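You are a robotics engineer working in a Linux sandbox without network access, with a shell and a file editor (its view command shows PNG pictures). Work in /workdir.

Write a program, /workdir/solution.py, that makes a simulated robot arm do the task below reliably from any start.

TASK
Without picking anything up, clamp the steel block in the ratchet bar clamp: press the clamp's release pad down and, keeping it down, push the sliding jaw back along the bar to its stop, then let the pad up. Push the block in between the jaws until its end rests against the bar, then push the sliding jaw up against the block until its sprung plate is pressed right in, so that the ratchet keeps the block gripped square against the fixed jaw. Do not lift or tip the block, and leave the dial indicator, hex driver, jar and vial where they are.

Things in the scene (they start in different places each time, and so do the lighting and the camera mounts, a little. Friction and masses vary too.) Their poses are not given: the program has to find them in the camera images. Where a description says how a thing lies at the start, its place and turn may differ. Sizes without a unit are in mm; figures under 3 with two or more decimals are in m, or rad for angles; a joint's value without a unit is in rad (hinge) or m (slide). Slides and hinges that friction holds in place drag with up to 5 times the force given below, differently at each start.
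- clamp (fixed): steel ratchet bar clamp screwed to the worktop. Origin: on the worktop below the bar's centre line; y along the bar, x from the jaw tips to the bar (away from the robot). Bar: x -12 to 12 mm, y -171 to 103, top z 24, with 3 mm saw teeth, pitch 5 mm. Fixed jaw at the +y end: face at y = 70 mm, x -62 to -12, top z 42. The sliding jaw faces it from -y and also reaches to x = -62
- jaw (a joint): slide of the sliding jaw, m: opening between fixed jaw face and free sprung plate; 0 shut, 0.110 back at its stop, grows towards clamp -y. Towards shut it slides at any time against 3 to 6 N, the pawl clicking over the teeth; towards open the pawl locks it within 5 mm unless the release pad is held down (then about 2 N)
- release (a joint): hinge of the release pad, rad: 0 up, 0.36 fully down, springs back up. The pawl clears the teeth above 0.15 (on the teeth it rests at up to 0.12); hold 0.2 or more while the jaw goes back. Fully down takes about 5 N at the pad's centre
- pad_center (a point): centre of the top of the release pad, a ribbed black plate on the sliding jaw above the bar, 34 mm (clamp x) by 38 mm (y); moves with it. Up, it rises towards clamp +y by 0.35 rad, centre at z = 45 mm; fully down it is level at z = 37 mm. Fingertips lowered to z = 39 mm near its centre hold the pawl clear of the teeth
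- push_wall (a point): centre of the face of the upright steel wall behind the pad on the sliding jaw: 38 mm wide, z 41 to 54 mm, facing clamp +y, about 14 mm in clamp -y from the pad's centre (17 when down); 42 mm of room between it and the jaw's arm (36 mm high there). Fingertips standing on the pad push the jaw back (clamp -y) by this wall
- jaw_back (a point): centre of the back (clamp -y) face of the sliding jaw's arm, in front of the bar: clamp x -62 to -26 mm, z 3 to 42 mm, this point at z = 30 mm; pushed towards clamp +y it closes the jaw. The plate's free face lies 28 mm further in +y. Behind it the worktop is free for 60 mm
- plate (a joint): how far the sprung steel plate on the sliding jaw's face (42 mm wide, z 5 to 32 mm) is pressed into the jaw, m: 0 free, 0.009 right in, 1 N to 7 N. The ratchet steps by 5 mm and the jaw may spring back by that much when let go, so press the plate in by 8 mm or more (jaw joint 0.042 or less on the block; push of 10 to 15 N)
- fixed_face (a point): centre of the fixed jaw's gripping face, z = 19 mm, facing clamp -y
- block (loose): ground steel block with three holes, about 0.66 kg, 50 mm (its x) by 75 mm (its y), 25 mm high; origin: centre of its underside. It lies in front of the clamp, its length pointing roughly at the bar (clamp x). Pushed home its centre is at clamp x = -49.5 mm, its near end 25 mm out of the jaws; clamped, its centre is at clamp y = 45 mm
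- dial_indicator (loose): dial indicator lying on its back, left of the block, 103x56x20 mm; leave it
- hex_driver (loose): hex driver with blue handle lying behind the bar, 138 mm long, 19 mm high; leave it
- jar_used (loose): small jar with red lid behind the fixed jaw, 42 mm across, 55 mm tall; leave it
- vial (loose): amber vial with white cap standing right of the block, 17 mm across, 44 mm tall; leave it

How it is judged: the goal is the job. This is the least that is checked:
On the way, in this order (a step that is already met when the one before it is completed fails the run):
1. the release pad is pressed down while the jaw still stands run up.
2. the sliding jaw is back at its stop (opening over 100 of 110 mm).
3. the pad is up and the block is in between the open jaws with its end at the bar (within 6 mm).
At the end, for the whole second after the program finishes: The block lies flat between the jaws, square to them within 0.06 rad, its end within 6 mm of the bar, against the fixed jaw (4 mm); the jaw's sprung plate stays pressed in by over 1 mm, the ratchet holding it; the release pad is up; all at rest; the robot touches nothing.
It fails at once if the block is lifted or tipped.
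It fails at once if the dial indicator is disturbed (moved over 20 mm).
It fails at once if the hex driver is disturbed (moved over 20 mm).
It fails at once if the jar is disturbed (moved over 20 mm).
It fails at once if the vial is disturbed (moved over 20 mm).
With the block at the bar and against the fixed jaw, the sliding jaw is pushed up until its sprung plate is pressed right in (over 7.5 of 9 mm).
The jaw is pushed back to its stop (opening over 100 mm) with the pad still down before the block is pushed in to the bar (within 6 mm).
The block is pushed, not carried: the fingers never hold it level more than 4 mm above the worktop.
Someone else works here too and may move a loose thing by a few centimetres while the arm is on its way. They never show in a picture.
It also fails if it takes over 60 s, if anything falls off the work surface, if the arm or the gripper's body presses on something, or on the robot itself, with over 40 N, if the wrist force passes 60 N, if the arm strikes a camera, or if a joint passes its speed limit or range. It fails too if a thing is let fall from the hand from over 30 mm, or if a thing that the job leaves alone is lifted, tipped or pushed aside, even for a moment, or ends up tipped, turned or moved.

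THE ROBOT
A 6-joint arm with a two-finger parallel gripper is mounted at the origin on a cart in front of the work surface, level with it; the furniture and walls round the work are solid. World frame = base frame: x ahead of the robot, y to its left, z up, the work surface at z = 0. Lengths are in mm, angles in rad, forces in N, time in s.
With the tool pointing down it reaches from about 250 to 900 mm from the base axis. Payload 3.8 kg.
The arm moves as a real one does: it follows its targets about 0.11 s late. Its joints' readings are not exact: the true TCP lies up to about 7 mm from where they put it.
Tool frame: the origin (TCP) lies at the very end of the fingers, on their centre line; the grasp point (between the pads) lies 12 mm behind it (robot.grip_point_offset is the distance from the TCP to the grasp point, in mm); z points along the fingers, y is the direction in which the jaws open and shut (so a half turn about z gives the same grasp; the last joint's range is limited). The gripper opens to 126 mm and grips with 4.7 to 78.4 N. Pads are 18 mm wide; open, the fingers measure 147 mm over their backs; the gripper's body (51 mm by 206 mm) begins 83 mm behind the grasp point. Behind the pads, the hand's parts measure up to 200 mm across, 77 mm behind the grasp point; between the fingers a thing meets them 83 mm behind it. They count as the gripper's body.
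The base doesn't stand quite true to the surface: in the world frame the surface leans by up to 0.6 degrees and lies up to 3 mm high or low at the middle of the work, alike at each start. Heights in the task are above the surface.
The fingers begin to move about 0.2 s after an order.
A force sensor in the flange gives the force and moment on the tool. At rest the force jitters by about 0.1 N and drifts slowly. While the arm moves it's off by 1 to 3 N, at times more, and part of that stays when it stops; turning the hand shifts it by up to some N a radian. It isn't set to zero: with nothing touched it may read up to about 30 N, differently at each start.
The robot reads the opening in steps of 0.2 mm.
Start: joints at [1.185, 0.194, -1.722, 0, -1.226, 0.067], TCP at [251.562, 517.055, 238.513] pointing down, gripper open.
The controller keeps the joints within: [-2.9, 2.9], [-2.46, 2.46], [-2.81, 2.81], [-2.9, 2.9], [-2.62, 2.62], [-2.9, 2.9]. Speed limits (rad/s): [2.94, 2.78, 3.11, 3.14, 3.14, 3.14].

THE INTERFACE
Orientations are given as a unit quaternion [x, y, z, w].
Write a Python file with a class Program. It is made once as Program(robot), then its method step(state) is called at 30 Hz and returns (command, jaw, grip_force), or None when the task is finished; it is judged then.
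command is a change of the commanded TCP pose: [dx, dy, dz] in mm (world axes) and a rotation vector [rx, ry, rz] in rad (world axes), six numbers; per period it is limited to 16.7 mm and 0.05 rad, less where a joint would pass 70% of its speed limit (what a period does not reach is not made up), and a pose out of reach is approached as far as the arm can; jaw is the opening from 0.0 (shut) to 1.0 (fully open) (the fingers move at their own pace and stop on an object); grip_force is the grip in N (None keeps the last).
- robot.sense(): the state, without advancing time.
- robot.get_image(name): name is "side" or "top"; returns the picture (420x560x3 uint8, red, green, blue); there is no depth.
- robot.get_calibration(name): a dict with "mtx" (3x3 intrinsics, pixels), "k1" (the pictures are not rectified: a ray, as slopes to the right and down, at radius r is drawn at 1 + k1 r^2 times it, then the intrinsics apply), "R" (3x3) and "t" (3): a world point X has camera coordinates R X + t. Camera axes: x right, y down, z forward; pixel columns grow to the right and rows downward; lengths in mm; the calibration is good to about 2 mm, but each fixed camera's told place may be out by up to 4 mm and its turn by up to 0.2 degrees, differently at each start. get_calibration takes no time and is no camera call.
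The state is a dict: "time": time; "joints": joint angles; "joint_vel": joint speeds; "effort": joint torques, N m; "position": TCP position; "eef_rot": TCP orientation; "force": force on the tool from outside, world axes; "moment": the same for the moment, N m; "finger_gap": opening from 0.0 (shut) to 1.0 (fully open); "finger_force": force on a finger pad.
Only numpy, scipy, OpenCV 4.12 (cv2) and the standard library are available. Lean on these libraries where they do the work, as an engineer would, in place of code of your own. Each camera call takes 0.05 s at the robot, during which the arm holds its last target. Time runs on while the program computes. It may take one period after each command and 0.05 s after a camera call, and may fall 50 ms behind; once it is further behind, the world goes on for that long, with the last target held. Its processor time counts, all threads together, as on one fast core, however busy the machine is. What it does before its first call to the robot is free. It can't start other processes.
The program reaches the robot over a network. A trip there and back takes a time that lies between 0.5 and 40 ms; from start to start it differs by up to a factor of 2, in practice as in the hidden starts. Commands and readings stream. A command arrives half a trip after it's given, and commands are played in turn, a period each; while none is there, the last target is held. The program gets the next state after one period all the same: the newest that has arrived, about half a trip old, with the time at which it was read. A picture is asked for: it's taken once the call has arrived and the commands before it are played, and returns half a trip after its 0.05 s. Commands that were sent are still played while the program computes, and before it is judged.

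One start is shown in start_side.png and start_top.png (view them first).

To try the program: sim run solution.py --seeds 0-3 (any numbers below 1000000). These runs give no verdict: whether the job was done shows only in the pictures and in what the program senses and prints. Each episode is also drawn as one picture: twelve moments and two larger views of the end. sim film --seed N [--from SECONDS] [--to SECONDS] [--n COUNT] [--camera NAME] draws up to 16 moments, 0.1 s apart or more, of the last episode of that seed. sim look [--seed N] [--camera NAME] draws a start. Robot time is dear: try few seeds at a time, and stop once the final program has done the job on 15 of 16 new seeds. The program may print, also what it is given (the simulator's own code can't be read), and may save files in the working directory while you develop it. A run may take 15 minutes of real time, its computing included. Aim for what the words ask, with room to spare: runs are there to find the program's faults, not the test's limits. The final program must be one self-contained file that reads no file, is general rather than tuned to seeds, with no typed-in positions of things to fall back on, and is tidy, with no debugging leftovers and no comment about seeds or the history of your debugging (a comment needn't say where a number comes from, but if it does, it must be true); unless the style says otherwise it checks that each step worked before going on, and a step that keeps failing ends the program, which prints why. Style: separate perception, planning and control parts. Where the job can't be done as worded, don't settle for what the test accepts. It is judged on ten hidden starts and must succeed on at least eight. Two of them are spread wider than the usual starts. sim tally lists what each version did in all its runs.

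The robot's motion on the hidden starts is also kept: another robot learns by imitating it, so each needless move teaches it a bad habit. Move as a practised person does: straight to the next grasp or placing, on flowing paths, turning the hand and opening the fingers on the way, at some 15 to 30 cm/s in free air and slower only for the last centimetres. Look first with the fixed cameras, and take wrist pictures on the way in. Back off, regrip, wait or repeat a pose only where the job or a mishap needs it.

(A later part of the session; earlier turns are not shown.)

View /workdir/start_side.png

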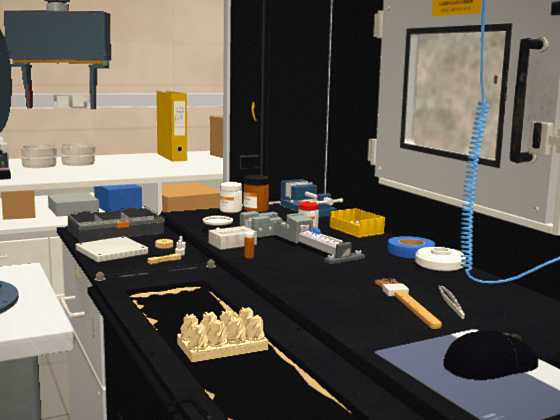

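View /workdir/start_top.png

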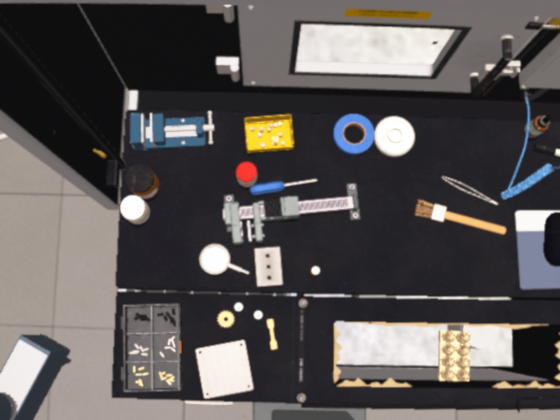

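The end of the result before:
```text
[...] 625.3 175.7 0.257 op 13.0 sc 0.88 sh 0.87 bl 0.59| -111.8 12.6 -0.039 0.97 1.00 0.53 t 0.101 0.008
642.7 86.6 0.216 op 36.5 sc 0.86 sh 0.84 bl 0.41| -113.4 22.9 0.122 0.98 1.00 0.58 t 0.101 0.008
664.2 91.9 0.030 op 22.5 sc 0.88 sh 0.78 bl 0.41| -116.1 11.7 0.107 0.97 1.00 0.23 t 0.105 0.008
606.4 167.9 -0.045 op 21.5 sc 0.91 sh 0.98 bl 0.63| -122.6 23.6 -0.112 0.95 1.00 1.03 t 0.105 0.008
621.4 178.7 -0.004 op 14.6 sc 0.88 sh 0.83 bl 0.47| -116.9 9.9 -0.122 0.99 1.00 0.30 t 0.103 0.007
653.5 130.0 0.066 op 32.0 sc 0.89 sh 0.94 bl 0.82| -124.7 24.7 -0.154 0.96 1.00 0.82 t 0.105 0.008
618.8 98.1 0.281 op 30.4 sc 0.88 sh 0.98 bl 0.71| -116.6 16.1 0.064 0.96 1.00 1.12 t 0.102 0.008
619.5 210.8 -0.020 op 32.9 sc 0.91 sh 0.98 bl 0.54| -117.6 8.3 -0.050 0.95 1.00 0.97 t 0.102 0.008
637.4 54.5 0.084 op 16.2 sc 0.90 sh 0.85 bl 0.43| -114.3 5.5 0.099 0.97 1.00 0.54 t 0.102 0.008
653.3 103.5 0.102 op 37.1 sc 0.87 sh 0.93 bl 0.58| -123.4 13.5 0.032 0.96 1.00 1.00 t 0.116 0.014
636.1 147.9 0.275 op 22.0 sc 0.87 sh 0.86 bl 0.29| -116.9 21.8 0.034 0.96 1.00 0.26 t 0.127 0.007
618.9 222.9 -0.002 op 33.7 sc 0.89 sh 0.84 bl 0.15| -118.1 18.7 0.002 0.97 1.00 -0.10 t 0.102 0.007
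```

```bash
cd /workdir; cat > dev/ctl.py <<'E'

PERIOD = 1 / 30
ACCELERATION = 700.0


def tool_down(yaw):
    return Rotation.from_euler("xz", (np.pi, yaw))


def trajectory(start, legs):
    """Poses (x, y, z, yaw), a period apart, along legs (pose, speed, corner radius), from rest to rest."""
    corners = np.array([start] + [leg[0] for leg in legs], float)
    lengths = np.maximum(np.linalg.norm(np.diff(corners, axis=0) * (1, 1, 1, 60), axis=1), 1e-6)
    points, caps, begin = [corners[:1]], [[0.0]], corners[0]
    for i, (_, speed, radius) in enumerate(legs):
        corner, last = corners[i + 1], i + 1 == len(legs)
        radius = 0.0 if last else min(radius, 0.5 * lengths[i], 0.5 * lengths[i + 1])
        end = corner + (corners[i] - corner) * radius / lengths[i]
        count = max(2, int(lengths[i]))
        points.append(np.linspace(begin, end, count + 1)[1:]); caps.append(np.full(count, speed))
        begin = end
        if radius > 0:
            begin = corner + (corners[i + 2] - corner) * radius / lengths[i + 1]
            u = np.linspace(0, 1, max(4, int(2 * radius)) + 1)[1:, None]
            points.append((1 - u) ** 2 * end + 2 * u * (1 - u) * corner + u ** 2 * begin)
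            caps.append(np.full(len(u), max(speed, legs[i + 1][1])))
    points, speed = np.vstack(points), np.concatenate(caps).astype(float)
    steps = np.diff(points, axis=0) * (1, 1, 1, 60)
    ds = np.linalg.norm(steps, axis=1)
    keep = np.append(True, ds > 1e-6)
    points, speed, steps, ds = points[keep], speed[keep], steps[keep[1:]], ds[keep[1:]]
    bend = np.linalg.norm(np.diff(steps / ds[:, None], axis=0), axis=1) / (0.5 * (ds[1:] + ds[:-1]))
    speed[1:-1] = np.minimum(speed[1:-1], np.sqrt(1.5*ACCELERATION / (bend + 1e-9)))
    speed[-1] = 0.0
    s = 2 * ACCELERATION * np.append(0, np.cumsum(ds))
    squared = np.minimum.accumulate(speed ** 2 - s) + s
    squared = np.minimum.accumulate((squared + s)[::-1])[::-1] - s
    speed = np.sqrt(np.maximum(squared, 0))
    times = np.append(0, np.cumsum(2 * ds / (speed[1:] + speed[:-1] + 1e-9)))
    ticks = np.arange(PERIOD, times[-1] + PERIOD, PERIOD)
    return np.column_stack([np.interp(ticks, times, column) for column in points.T])
E
cat > dev/x1.py <<'E'
import pickle,time
class Program:
    def __init__(s,r):
        s.r=r; s.g=None; s.log=[]; s.ims=[]; s.jaw=0.0; s.tag=''
    def step(s,st):
        s.st=st
        if s.g is None:
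            R=Rotation.from_quat(st['eef_rot']); x=R.as_matrix()[:,0]
            s.cmd=np.append(st['position'],np.arctan2(x[1],x[0])); s.g=s.job()
        t=next(s.g,None)
        if t is None:
            pickle.dump((s.log,s.ims,s.clamp.__dict__,s.op),open(f'/workdir/dev/x_{time.time_ns()}.pkl','wb')); return None
        d=t-s.cmd; s.cmd=t.copy()
        s.log.append((s.tag,st['time'],*s.clamp.local(t[:3]),*s.clamp.local(st['position']),*(Pose(0,0,s.clamp.yaw).local(st['force'])),st['finger_gap']*126))
        return np.array([*d[:3],0,0,d[3]]),s.jaw,40.
    def snap(s):
        s.ims.append({n:(s.r.get_image(n),s.r.get_calibration(n)) for n in ('top','side')}|{'st':s.st})
    def P(s,x,y,z): return np.append(s.clamp.apply((x,y,z)),s.clamp.yaw)
    def F(s): return Pose(0,0,s.clamp.yaw).local(s.st['force'])
    def hold(s,n):
        for _ in range(n): yield s.cmd.copy()
    def job(s):
        s.clamp,s.op,_,_=find_clamp(Picture(s.r.get_image('top'),s.r.get_calibration('top')))
        print(s.clamp,s.op)
        y=70-s.op-70+20
        s.tag='go'
        yield from trajectory(s.cmd,[(s.P(0,y,130),280,60),(s.P(0,y,68),150,0)])
        yield from s.hold(8); s.snap(); f0=s.F()
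        s.tag='down'
        for p in trajectory(s.cmd,[(s.P(0,y,22),12,0)]):
            if (s.F()-f0)[2]>11: break
            yield p
        z=s.clamp.local(s.st['position'])[2]
        s.tag='hold'
        yield from s.hold(10)
        yield s.P(0,y,z+1.5)
        yield from s.hold(10); s.snap()
        s.tag='slide'
        for p in trajectory(s.cmd,[(s.P(0,-85,z+1.5),60,0),(s.P(0,-120,z+1.5),12,0)]):
            if (s.F()-f0)[1]>20: break
            yield p
        s.tag='hold'
        yield from s.hold(10); s.snap()
        y=s.clamp.local(s.cmd[:3])[1]
        s.tag='up'
        yield from trajectory(s.cmd,[(s.P(0,y+5,z+2),60,3),(s.P(0,y+5,90),150,0)])
        s.jaw=20/126
        yield from s.hold(15); s.snap()
        yield from trajectory(s.cmd,[(s.P(-180,18,90),250,0)])
        yield from s.hold(10); s.snap()
E
cat dev/perc.py dev/ctl.py dev/x1.py > dev/try1.py; sim run dev/try1.py --seeds 0
cat > dev/show.py <<'E'
import pickle,glob,numpy as np,cv2
log,ims,cl,op=pickle.load(open(sorted(glob.glob('/workdir/dev/x_*.pkl'))[-1],'rb'))
for i,l in enumerate(log):
    if l[0]!='go' or i%4==0: print(l[0],'%.2f'%l[1],' '.join('%6.1f'%v for v in l[2:]))
    if l[0]=='up' and l[4]>80: break
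o=[np.vstack([cv2.resize(d['top'][0][120:400,160:420],None,fx=1.5,fy=1.5,interpolation=2),cv2.resize(d['side'][0][60:300,160:420],None,fx=1.5,fy=1.5,interpolation=2)]) for d in ims]
cv2.imwrite('/tmp/a.png',np.hstack(o)[...,::-1])
E
python3 dev/show.py
```

View /tmp/a.png

```text
seed 0: ran (14.85 s, 0.09 s of it while the program computed)
  peaks (forces smoothed over 0.04 s; joint_speed as a share of its limit): {'wrist_N': 29.35, 'joint_speed': 0.18}
  printed:
    Pose(x=np.float64(624.7254050823361), y=np.float64(90.10634030893264), yaw=np.float64(0.08308307143771)) 36.35321459464568
seed 0 drawn, picture: /workdir/pics/film_5_0.png
1 run
go 0.00 -336.5  455.3  237.3 -336.8  455.8  237.4    3.3    5.0   -8.8  126.1
go 0.28 -331.3  448.0  235.7 -336.8  455.7  237.4    3.3    4.9   -8.8  126.1
go 0.42 -318.9  430.7  231.7 -333.1  451.0  237.4    1.6    6.1   -8.5  119.9
go 0.55 -299.7  403.7  225.6 -320.8  433.9  233.4    2.9    6.4  -10.2   92.4
go 0.68 -278.5  374.0  218.8 -302.1  407.0  227.3    1.7    6.1   -8.5   62.7
go 0.82 -257.3  344.3  212.1 -280.9  376.9  220.7    2.3    4.8   -8.0   32.8
go 0.95 -236.1  314.6  205.3 -259.6  347.1  214.0    4.1    3.4   -9.8    5.2
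go 1.08 -214.9  284.9  198.5 -238.4  317.4  207.3    5.3    5.8   -8.3    0.4
go 1.22 -193.7  255.1  191.8 -217.2  287.8  200.9    7.3    4.4  -10.1    0.4
go 1.35 -172.5  225.4  185.0 -195.6  258.5  197.0    5.7    4.8  -10.5    0.4
go 1.48 -151.3  195.7  178.3 -173.9  229.1  192.2    7.5    3.9   -7.6    0.4
go 1.62 -130.1  166.0  171.5 -154.6  198.2  183.6    7.0    4.1   -7.7    0.4
go 1.75 -108.9  136.3  164.7 -136.2  167.3  174.5    7.4    3.4   -9.5    0.4
go 1.88  -87.7  106.6  158.0 -114.7  138.0  168.2    8.5    1.6   -9.3    0.4
go 2.02  -66.5   76.8  151.2  -93.5  108.5  161.7    8.2    1.3   -8.6    0.4
go 2.15  -45.3   47.1  144.4  -72.4   79.0  155.0    7.6    2.1   -9.5    0.4
go 2.28  -24.1   17.4  137.7  -51.2   49.5  148.5    9.8    1.8   -8.2    0.4
go 2.42   -7.7   -5.6  128.9  -30.1   20.2  141.9    9.4    0.0   -8.8    0.4
go 2.55   -0.5  -15.6  108.7  -11.6   -3.9  133.6    9.3   -1.4   -8.0    0.4
go 2.68    0.0  -16.4   87.5   -1.2  -15.2  114.3    9.0   -1.5   -9.6    0.4
go 2.82    0.0  -16.4   71.8    2.9  -16.0   92.5   10.0   -0.5   -8.8    0.4
go 2.95    0.0  -16.4   68.0    0.5  -16.2   74.4    9.7   -0.8   -9.1    0.4
go 3.08    0.0  -16.4   68.0   -0.4  -16.3   68.5    9.7   -0.6   -9.3    0.4
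go 3.22    0.0  -16.4   68.0    0.0  -16.3   68.6    9.5   -1.0   -8.8    0.4
down 3.25    0.0  -16.4   67.8    0.0  -16.3   68.6    9.5   -1.0   -8.7    0.4
down 3.41    0.0  -16.4   67.6    0.0  -16.3   68.6    9.3   -1.1   -8.9    0.4
down 3.44    0.0  -16.4   67.4    0.0  -16.3   68.6    9.5   -0.9   -8.9    0.4
down 3.48    0.0  -16.4   67.2    0.0  -16.3   68.6    9.5   -1.0   -8.8    0.4
down 3.51    0.0  -16.4   67.0    0.0  -16.3   68.6    9.4   -0.9   -9.0    0.4
down 3.54    0.0  -16.4   66.6    0.1  -16.3   68.6    9.4   -1.0   -8.8    0.4
down 3.58    0.0  -16.4   66.2    0.2  -16.3   68.6    9.1   -1.1   -9.0    0.4
down 3.61    0.0  -16.4   65.8    0.6  -16.2   68.6    9.3   -0.8   -9.4    0.4
down 3.64    0.0  -16.4   65.4    0.8  -16.2   68.6    9.1   -1.2   -9.3    0.4
down 3.67    0.0  -16.4   65.0    1.0  -16.2   68.6    9.1   -0.9   -9.0    0.4
down 3.71    0.0  -16.4   64.6    1.2  -16.2   68.6    9.1   -1.2   -9.1    0.4
down 3.74    0.0  -16.4   64.2    1.4  -16.2   68.6    8.9   -1.2   -9.0    0.4
down 3.77    0.0  -16.4   63.8    1.6  -16.1   68.4    9.3   -1.1   -8.6    0.4
down 3.81    0.0  -16.4   63.4    1.6  -16.1   68.1    9.1   -1.1   -9.2    0.4
down 3.84    0.0  -16.4   63.0    1.7  -16.1   67.6    9.3   -1.0   -8.7    0.4
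down 3.88    0.0  -16.4   62.6    1.7  -16.1   67.1    9.4   -1.0   -8.7    0.4
down 3.91    0.0  -16.4   62.2    1.7  -16.1   66.5    9.7   -0.8   -8.8    0.4
down 3.94    0.0  -16.4   61.8    1.5  -16.1   65.8    8.9   -0.5   -9.3    0.4
down 3.98    0.0  -16.4   61.4    1.2  -16.2   65.1    9.1   -1.0   -8.7    0.4
down 4.01    0.0  -16.4   61.0    0.9  -16.2   64.4    9.1   -0.3   -8.8    0.4
down 4.04    0.0  -16.4   60.6    0.7  -16.2   63.8    9.1   -0.6   -8.4    0.4
down 4.08    0.0  -16.4   60.2    0.5  -16.2   63.2    9.2   -0.8   -8.5    0.4
down 4.11    0.0  -16.4   59.8    0.4  -16.3   62.7    9.3   -0.7   -8.6    0.4
down 4.14    0.0  -16.4   59.4    0.4  -16.2   62.2    9.0   -1.3   -8.9    0.4
down 4.17    0.0  -16.4   59.0    0.4  -16.3   61.8    9.2   -0.9   -8.6    0.4
down 4.21    0.0  -16.4   58.6    0.4  -16.3   61.4    9.4   -0.8   -8.6    0.4
down 4.24    0.0  -16.4   58.2    0.4  -16.2   61.0    9.3   -0.9   -8.3    0.4
down 4.28    0.0  -16.4   57.8    0.5  -16.2   60.6    9.5   -0.9   -8.4    0.4
down 4.31    0.0  -16.4   57.4    0.5  -16.3   60.2    9.5   -0.8   -9.1    0.4
down 4.34    0.0  -16.4   57.0    0.5  -16.2   59.9    9.1   -0.9   -9.0    0.4
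down 4.38    0.0  -16.4   56.6    0.5  -16.2   59.4    9.0   -0.6   -8.9    0.4
down 4.41    0.0  -16.4   56.2    0.5  -16.2   59.0    9.0   -0.5   -8.8    0.4
down 4.44    0.0  -16.4   55.8    0.4  -16.3   58.6    9.3   -0.9   -8.9    0.4
down 4.47    0.0  -16.4   55.4    0.4  -16.2   58.2    9.4   -0.5   -9.1    0.4
down 4.51    0.0  -16.4   55.0    0.4  -16.2   57.8    9.3   -1.2   -8.9    0.4
down 4.54    0.0  -16.4   54.6    0.4  -16.0   57.4    9.3   -0.8   -8.8    0.4
down 4.58    0.0  -16.4   54.2    0.4  -15.8   57.0    9.2   -0.8   -8.9    0.4
down 4.61    0.0  -16.4   53.8    0.4  -15.7   56.6    9.1   -0.7   -8.6    0.4
down 4.64    0.0  -16.4   53.4    0.4  -15.5   56.2    9.4   -1.0   -8.6    0.4
down 4.67    0.0  -16.4   53.0    0.4  -15.5   55.8    9.0   -1.1   -8.9    0.4
down 4.71    0.0  -16.4   52.6    0.4  -15.4   55.4    8.9   -1.1   -8.5    0.4
down 4.74    0.0  -16.4   52.2    0.4  -15.4   55.0    9.0   -1.1   -8.5    0.4
down 4.78    0.0  -16.4   51.8    0.4  -15.4   54.6    8.8   -1.2   -8.6    0.4
down 4.81    0.0  -16.4   51.4    0.4  -15.4   54.2    8.9   -1.2   -8.8    0.4
down 4.84    0.0  -16.4   51.0    0.3  -15.4   53.8    9.1   -0.8   -8.6    0.4
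down 4.88    0.0  -16.4   50.6    0.4  -15.4   53.4    9.1   -1.2   -8.8    0.4
down 4.91    0.0  -16.4   50.2    0.4  -15.4   53.0    9.5   -1.0   -8.8    0.4
down 4.94    0.0  -16.4   49.8    0.3  -15.4   52.6    9.4   -0.8   -8.4    0.4
down 4.97    0.0  -16.4   49.4    0.3  -15.4   52.2    9.1   -1.1   -9.0    0.4
down 5.01    0.0  -16.4   49.0    0.4  -15.4   51.8    9.2   -0.8   -8.1    0.4
down 5.04    0.0  -16.4   48.6    0.4  -15.4   51.4    8.4   -0.1   -6.0    0.4
down 5.08    0.0  -16.4   48.2    0.5  -15.4   51.1    8.5    0.3   -5.1    0.4
down 5.11    0.0  -16.4   47.8    0.5  -15.4   50.9    7.7    0.6   -4.4    0.4
down 5.14    0.0  -16.4   47.4    0.6  -15.4   50.5    7.5    0.7   -4.5    0.4
down 5.17    0.0  -16.4   47.0    0.6  -15.3   50.2    7.6    0.4   -3.7    0.4
down 5.21    0.0  -16.4   46.6    0.7  -15.3   49.9    7.8    1.0   -3.2    0.4
down 5.24    0.0  -16.4   46.2    0.7  -15.3   49.4    8.2    0.9   -3.3    0.4
down 5.28    0.0  -16.4   45.8    0.7  -15.3   49.0    8.2    1.0   -3.5    0.4
down 5.31    0.0  -16.4   45.4    0.8  -15.3   48.6    8.7    0.6   -5.0    0.4
down 5.34    0.0  -16.4   45.0    0.8  -15.4   48.2    9.1    0.1   -6.4    0.4
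down 5.38    0.0  -16.4   44.6    0.7  -15.4   47.7    9.3    0.6   -6.1    0.4
down 5.41    0.0  -16.4   44.2    0.7  -15.4   47.2    9.3    0.8   -6.5    0.4
down 5.44    0.0  -16.4   43.8    0.7  -15.4   46.7    9.3    0.4   -5.7    0.4
down 5.47    0.0  -16.4   43.4    0.6  -15.4   46.3    9.5    0.4   -5.8    0.4
down 5.51    0.0  -16.4   43.0    0.6  -15.4   45.8    9.5    0.3   -5.7    0.4
down 5.54    0.0  -16.4   42.6    0.6  -15.4   45.4    9.6    0.5   -5.7    0.4
down 5.58    0.0  -16.4   42.2    0.6  -15.4   45.0    9.5    0.8   -5.7    0.4
down 5.61    0.0  -16.4   41.8    0.5  -15.4   44.6    9.6    1.0   -5.4    0.4
down 5.64    0.0  -16.4   41.4    0.5  -15.4   44.2    9.2    1.0   -5.6    0.4
down 5.67    0.0  -16.4   41.0    0.5  -15.4   43.8    9.9    1.0   -5.2    0.4
down 5.71    0.0  -16.4   40.6    0.5  -15.4   43.5    9.7    0.6   -5.2    0.4
down 5.74    0.0  -16.4   40.2    0.5  -15.3   43.1    9.9    1.0   -5.0    0.4
down 5.78    0.0  -16.4   39.8    0.5  -15.4   42.7    9.6    1.1   -4.9    0.4
down 5.81    0.0  -16.4   39.4    0.5  -15.3   42.3    9.8    1.7   -5.1    0.4
down 5.84    0.0  -16.4   39.0    0.5  -15.4   41.9    9.8    1.4   -5.2    0.4
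down 5.88    0.0  -16.4   38.6    0.5  -15.4   41.5    9.7    1.5   -4.8    0.4
down 5.91    0.0  -16.4   38.2    0.5  -15.4   41.1    9.7    1.8   -4.8    0.4
down 5.94    0.0  -16.4   37.8    0.5  -15.4   40.7    9.8    1.9   -4.8    0.4
down 5.97    0.0  -16.4   37.4    0.5  -15.4   40.3    9.7    1.9   -4.4    0.4
down 6.01    0.0  -16.4   37.0    0.5  -15.4   39.9    9.6    2.6   -4.4    0.4
down 6.04    0.0  -16.4   36.6    0.5  -15.4   39.5    9.8    2.3   -4.4    0.4
down 6.08    0.0  -16.4   36.2    0.5  -15.4   39.1    9.5    2.8   -4.3    0.4
down 6.11    0.0  -16.4   35.8    0.5  -15.3   38.7    9.4    3.3   -3.5    0.4
down 6.14    0.0  -16.4   35.4    0.5  -15.3   38.3    8.5    4.4   -0.1    0.4
hold 6.17    0.0  -16.4   35.4    0.5  -15.3   38.2    7.3    4.9    6.7    0.4
hold 6.21    0.0  -16.4   35.4    0.5  -15.3   38.1    7.2    5.3   10.9    0.4
hold 6.24    0.0  -16.4   35.4    0.5  -15.3   38.0    7.2    5.7   13.5    0.4
hold 6.28    0.0  -16.4   35.4    0.6  -15.3   38.0    5.7    5.3   15.3    0.4
hold 6.31    0.0  -16.4   35.4    0.6  -15.3   37.9    5.0    5.2   15.3    0.4
hold 6.34    0.0  -16.4   35.4    0.6  -15.3   37.9    5.3    5.3   15.5    0.4
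hold 6.38    0.0  -16.4   35.4    0.6  -15.3   37.9    5.3    5.4   15.3    0.4
hold 6.41    0.0  -16.4   35.4    0.6  -15.3   37.9    5.2    5.4   15.5    0.4
hold 6.44    0.0  -16.4   35.4    0.6  -15.3   37.9    5.1    5.4   15.5    0.4
hold 6.47    0.0  -16.4   35.4    0.6  -15.3   37.9    5.1    5.6   15.8    0.4
hold 6.51    0.0  -16.4   39.7    0.6  -15.3   37.9    5.0    5.2   15.6    0.4
hold 6.54    0.0  -16.4   39.7    0.6  -15.3   37.9    5.2    5.4   15.6    0.4
hold 6.58    0.0  -16.4   39.7    0.6  -15.3   37.9    5.1    5.3   15.5    0.4
hold 6.61    0.0  -16.4   39.7    0.6  -15.3   37.9    5.3    5.5   15.4    0.4
hold 6.64    0.0  -16.4   39.7    0.6  -15.3   37.9    5.3    5.2   15.7    0.4
hold 6.67    0.0  -16.4   39.7    0.6  -15.3   37.9    5.1    5.3   15.7    0.4
hold 6.71    0.0  -16.4   39.7    0.6  -15.3   37.9    5.0    5.4   15.4    0.4
hold 6.74    0.0  -16.4   39.7    0.6  -15.3   37.9    5.2    5.4   15.6    0.4
hold 6.78    0.0  -16.4   39.7    0.6  -15.3   37.9    5.2    5.2   15.6    0.4
hold 6.81    0.0  -16.4   39.7    0.6  -15.3   37.9    5.3    5.1   15.5    0.4
hold 6.84    0.0  -16.4   39.7    0.6  -15.3   37.9    5.1    5.4   15.5    0.4
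slide 6.88    0.0  -17.0   39.7    0.6  -15.3   37.9    5.1    5.2   15.5    0.4
slide 7.03    0.0  -18.0   39.7    0.6  -15.3   37.9    5.2    5.1   15.5    0.4
slide 7.07    0.0  -19.8   39.7    0.6  -15.3   37.9    5.2    5.3   15.6    0.4
slide 7.10    0.0  -21.8   39.7    0.6  -15.3   37.9    5.2    5.5   15.6    0.4
slide 7.13    0.0  -23.8   39.7    0.6  -15.3   37.9    5.1    5.3   15.5    0.4
slide 7.17   -0.0  -25.8   39.7    0.6  -15.3   37.9    5.2    5.6   15.7    0.4
slide 7.20    0.0  -27.8   39.7    0.6  -15.6   37.9    4.7    6.5   15.6    0.4
slide 7.23   -0.0  -29.8   39.7    0.6  -16.3   37.9    4.4    7.2   15.7    0.4
slide 7.27    0.0  -31.8   39.7    0.6  -17.6   37.9    3.3    6.9   16.0    0.4
slide 7.30    0.0  -33.8   39.7    0.7  -19.2   37.9    2.9    6.1   16.3    0.4
slide 7.33    0.0  -35.8   39.7    0.7  -21.0   37.9    2.4    5.8   16.6    0.4
slide 7.37    0.0  -37.8   39.7    0.7  -23.0   37.9    1.8    6.3   17.3    0.4
slide 7.40    0.0  -39.8   39.7    0.7  -25.0   37.9    0.9    6.3   18.2    0.4
slide 7.43    0.0  -41.8   39.7    0.7  -27.1   37.9    0.5    6.4   17.7    0.4
slide 7.47    0.0  -43.8   39.7    0.8  -29.1   37.9    0.0    6.4   17.8    0.4
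slide 7.50    0.0  -45.8   39.7    0.8  -31.2   37.9    0.0    6.2   18.3    0.4
slide 7.53    0.0  -47.8   39.7    0.8  -33.2   37.9    0.2    6.6   18.1    0.4
slide 7.57    0.0  -49.8   39.7    0.8  -35.2   37.9    0.1    6.4   17.8    0.4
slide 7.60    0.0  -51.8   39.7    0.8  -37.2   37.9    0.0    6.3   17.7    0.4
slide 7.63    0.0  -53.8   39.7    0.8  -39.3   37.9   -0.1    6.2   17.8    0.4
slide 7.67    0.0  -55.8   39.7    0.8  -41.3   37.9   -0.1    6.3   17.3    0.4
slide 7.70    0.0  -57.8   39.7    0.8  -43.3   37.9    0.6    6.5   17.5    0.4
slide 7.73    0.0  -59.8   39.7    0.8  -45.3   37.9    1.0    6.8   17.8    0.4
slide 7.77   -0.0  -61.8   39.7    0.8  -47.3   37.9    1.5    6.4   17.5    0.4
slide 7.80    0.0  -63.8   39.7    0.8  -49.3   37.9    2.7    6.7   17.2    0.4
slide 7.83   -0.0  -65.8   39.7    0.8  -51.3   37.9    3.2    6.4   17.0    0.4
slide 7.87    0.0  -67.8   39.7    0.8  -53.3   37.9    4.2    6.1   17.0    0.4
slide 7.90    0.0  -69.8   39.7    0.7  -55.3   37.9    5.0    6.8   16.5    0.4
slide 7.93    0.0  -71.8   39.7    0.7  -57.3   37.9    6.1    7.2   15.9    0.4
slide 7.97    0.0  -73.8   39.7    0.7  -59.3   38.0    6.9    6.1   15.2    0.4
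slide 8.00    0.0  -75.8   39.7    0.7  -61.3   38.0    7.7    5.9   14.5    0.4
slide 8.03    0.0  -77.8   39.7    0.7  -63.3   38.0    9.5    5.7   13.6    0.4
slide 8.07    0.0  -79.8   39.7    0.6  -65.3   38.0   10.8    6.8   13.2    0.4
slide 8.10    0.0  -81.8   39.7    0.6  -67.3   38.0   12.8    6.4   13.0    0.4
slide 8.13    0.0  -83.7   39.7    0.5  -69.3   38.0   13.9    5.9   11.6    0.4
slide 8.17    0.0  -85.2   39.7    0.5  -71.3   38.0   15.1    6.1   11.2    0.4
slide 8.20    0.0  -86.0   39.7    0.5  -73.2   38.1   17.0    6.4   10.5    0.4
slide 8.23    0.0  -86.4   39.7    0.4  -75.2   38.1   18.3    6.0    9.5    0.4
slide 8.27    0.0  -86.8   39.7    0.5  -77.1   38.2   18.0    5.7    6.4    0.4
slide 8.30    0.0  -87.2   39.7    0.4  -78.6   38.2   18.2    5.2    4.7    0.4
slide 8.33    0.0  -87.6   39.7    0.4  -79.8   38.3   18.5    4.4    4.1    0.4
slide 8.37    0.0  -88.0   39.7    0.4  -80.7   38.3   18.4    4.4    3.2    0.4
slide 8.40    0.0  -88.4   39.7    0.4  -81.3   38.3   18.8    5.0    3.4    0.4
slide 8.43    0.0  -88.8   39.7    0.4  -81.8   38.3   18.2    5.5    3.2    0.4
slide 8.47    0.0  -89.2   39.7    0.3  -82.2   38.3   17.8    5.4    3.3    0.4
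slide 8.50    0.0  -89.6   39.7    0.3  -82.5   38.3   18.6    5.9    2.9    0.4
slide 8.53    0.0  -90.0   39.7    0.3  -82.8   38.3   18.2    5.9    2.6    0.4
slide 8.57    0.0  -90.4   39.7    0.3  -83.2   38.3   18.3    6.0    2.4    0.4
slide 8.60   -0.0  -90.8   39.7    0.2  -83.5   38.3   17.7    5.3    2.5    0.4
slide 8.63   -0.0  -91.2   39.7    0.2  -83.9   38.3   17.1    5.3    2.2    0.4
slide 8.67   -0.0  -91.6   39.7    0.2  -84.3   38.3   17.6    5.3    2.2    0.4
slide 8.70   -0.0  -92.0   39.7    0.2  -84.6   38.3   17.9    5.6    2.6    0.4
slide 8.73   -0.0  -92.4   39.7    0.1  -85.0   38.3   17.9    5.9    3.0    0.4
slide 8.77    0.0  -92.8   39.7    0.1  -85.4   38.3   18.2    5.8    2.2    0.4
slide 8.80    0.0  -93.2   39.7    0.1  -85.8   38.3   17.5    5.9    2.5    0.4
slide 8.83    0.0  -93.6   39.7    0.1  -86.2   38.3   18.0    5.8    2.0    0.4
slide 8.87    0.0  -94.0   39.7    0.0  -86.6   38.3   17.7    6.1    2.2    0.4
slide 8.90    0.0  -94.4   39.7   -0.0  -87.0   38.3   17.6    5.4    2.5    0.4
slide 8.93    0.0  -94.8   39.7   -0.0  -87.4   38.3   16.0    6.5    2.2    0.4
slide 8.97    0.0  -95.2   39.7   -0.0  -87.8   38.3   15.5    4.9    1.4    0.4
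slide 9.00    0.0  -95.6   39.7   -0.1  -88.2   38.3   15.0    5.7    1.3    0.4
slide 9.03    0.0  -96.0   39.7   -0.1  -88.6   38.4   15.5    5.4    1.3    0.4
slide 9.07    0.0  -96.4   39.7   -0.1  -89.0   38.3   14.8    5.2    1.0    0.4
slide 9.10    0.0  -96.8   39.7   -0.1  -89.4   38.4   15.2    5.7    0.7    0.4
slide 9.13    0.0  -97.2   39.7   -0.2  -89.8   38.3   15.4    5.6    1.1    0.4
slide 9.17    0.0  -97.6   39.7   -0.3  -90.2   38.3   14.0    6.6    1.5    0.4
slide 9.20   -0.0  -98.0   39.7   -0.3  -90.6   38.3   12.1    8.0    2.4    0.4
slide 9.23    0.0  -98.4   39.7   -0.4  -90.9   38.3   11.1    9.4    3.2    0.4
slide 9.27    0.0  -98.8   39.7   -0.5  -91.2   38.3   11.1    9.7    3.9    0.4
slide 9.30    0.0  -99.2   39.7   -0.5  -91.5   38.3   10.4    9.7    3.8    0.4
slide 9.33    0.0  -99.6   39.7   -0.5  -91.9   38.3   10.4   10.2    4.1    0.4
slide 9.37    0.0 -100.0   39.7   -0.6  -92.2   38.3   10.4   10.3    4.3    0.4
slide 9.40    0.0 -100.4   39.7   -0.6  -92.6   38.3   10.0   10.5    4.7    0.4
slide 9.43    0.0 -100.8   39.7   -0.6  -92.9   38.3   10.1   10.7    4.8    0.4
slide 9.47    0.0 -101.2   39.7   -0.7  -93.3   38.3   10.0   10.5    4.9    0.4
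slide 9.50   -0.0 -101.6   39.7   -0.7  -93.7   38.3    9.8   10.9    4.7    0.4
slide 9.53   -0.0 -102.0   39.7   -0.7  -94.1   38.3   10.4   10.9    4.7    0.4
slide 9.57   -0.0 -102.4   39.7   -0.7  -94.4   38.3   10.2   10.9    5.3    0.4
slide 9.60    0.0 -102.8   39.7   -0.8  -94.8   38.3   10.4   11.0    5.8    0.4
slide 9.63    0.0 -103.2   39.7   -0.8  -95.2   38.3   10.3   11.1    5.4    0.4
slide 9.67    0.0 -103.6   39.7   -0.8  -95.6   38.3    8.6    9.8    4.4    0.4
slide 9.70    0.0 -104.0   39.7   -0.7  -96.1   38.4    8.6    9.1    2.9    0.4
slide 9.73    0.0 -104.4   39.7   -0.8  -96.5   38.4    9.0    8.6    2.1    0.4
slide 9.77    0.0 -104.8   39.7   -0.7  -97.0   38.4    9.1    8.5    2.0    0.4
slide 9.80   -0.0 -105.2   39.7   -0.8  -97.4   38.4    9.4    8.1    1.5    0.4
slide 9.83   -0.0 -105.6   39.7   -0.8  -97.9   38.5    9.3    8.0    1.8    0.4
slide 9.87   -0.0 -106.0   39.7   -0.8  -98.3   38.5    9.0    8.0    1.4    0.4
slide 9.90   -0.0 -106.4   39.7   -0.8  -98.7   38.5    8.7    8.2    1.5    0.4
slide 9.93   -0.0 -106.8   39.7   -0.8  -99.2   38.6    8.6    8.0    1.4    0.4
slide 9.97    0.0 -107.2   39.7   -0.8  -99.6   38.6    8.3    7.7    1.0    0.4
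slide 10.00    0.0 -107.6   39.7   -0.8 -100.0   38.6    8.9    7.6    1.0    0.4
slide 10.03    0.0 -108.0   39.7   -0.7 -100.4   38.6    9.0    7.7    0.5    0.4
slide 10.07    0.0 -108.4   39.7   -0.7 -100.8   38.6    8.9    6.9    0.5    0.4
slide 10.10    0.0 -108.8   39.7   -0.7 -101.2   38.7    9.1   10.0    0.1    0.4
hold 10.13    0.0 -108.8   39.7   -0.8 -101.4   38.6    9.4   20.7    0.6    0.4
hold 10.17    0.0 -108.8   39.7   -0.7 -101.4   38.6    7.3   23.8    5.7    0.4
hold 10.20    0.0 -108.8   39.7   -0.7 -101.4   38.6    8.1   23.4    6.6    0.4
hold 10.23    0.0 -108.8   39.7   -0.7 -101.4   38.6    7.3   23.4    6.3    0.4
hold 10.27    0.0 -108.8   39.7   -0.8 -101.4   38.6    7.4   23.4    5.4    0.4
hold 10.30    0.0 -108.8   39.7   -0.7 -101.4   38.6    7.4   23.1    6.1    0.4
hold 10.33    0.0 -108.8   39.7   -0.7 -101.4   38.6    7.4   23.3    6.2    0.4
hold 10.37    0.0 -108.8   39.7   -0.7 -101.4   38.6    7.2   23.2    6.4    0.4
hold 10.40    0.0 -108.8   39.7   -0.8 -101.4   38.6    7.3   23.3    6.3    0.4
hold 10.43    0.0 -108.8   39.7   -0.7 -101.4   38.6    7.4   23.0    6.2    0.4
up 10.47    0.0 -108.4   39.7   -0.7 -101.4   38.6    7.5   23.3    6.5    0.4
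up 10.62    0.0 -107.3   39.8   -0.7 -101.4   38.6    7.3   23.2    6.4    0.4
up 10.66    0.0 -105.5   40.1   -0.7 -101.4   38.6    7.6   23.1    6.3    0.4
up 10.69    0.0 -104.2   41.1   -0.7 -101.4   38.6    7.3   23.3    6.5    0.4
up 10.72    0.0 -103.8   43.1   -0.7 -101.4   38.6    7.2   23.1    6.2    0.4
up 10.76    0.0 -103.8   45.8   -0.7 -101.4   38.6    7.2   23.0    6.4    0.4
up 10.79    0.0 -103.8   49.4   -0.8 -101.4   38.6   10.6   22.8    3.7    0.4
up 10.82    0.0 -103.8   53.7   -0.8 -101.4   38.6   14.2   22.6    1.5    0.4
up 10.86    0.0 -103.8   58.6   -0.9 -101.4   38.8   18.6   22.2   -7.2    0.4
up 10.89    0.0 -103.8   63.6   -1.1 -101.4   39.2   21.4   19.2  -18.7    0.4
up 10.93    0.0 -103.8   68.6   -1.9 -101.5   40.7   19.5   13.3  -17.9    0.4
up 10.96    0.0 -103.8   73.6   -3.3 -101.5   43.2   15.7    6.0  -14.3    0.4
up 10.99    0.0 -103.8   78.3   -5.0 -101.6   46.7    9.7   -1.6  -10.3    0.4
up 11.03    0.0 -103.8   82.2   -6.1 -101.5   51.0    8.9   -1.6   -9.5    0.4
```

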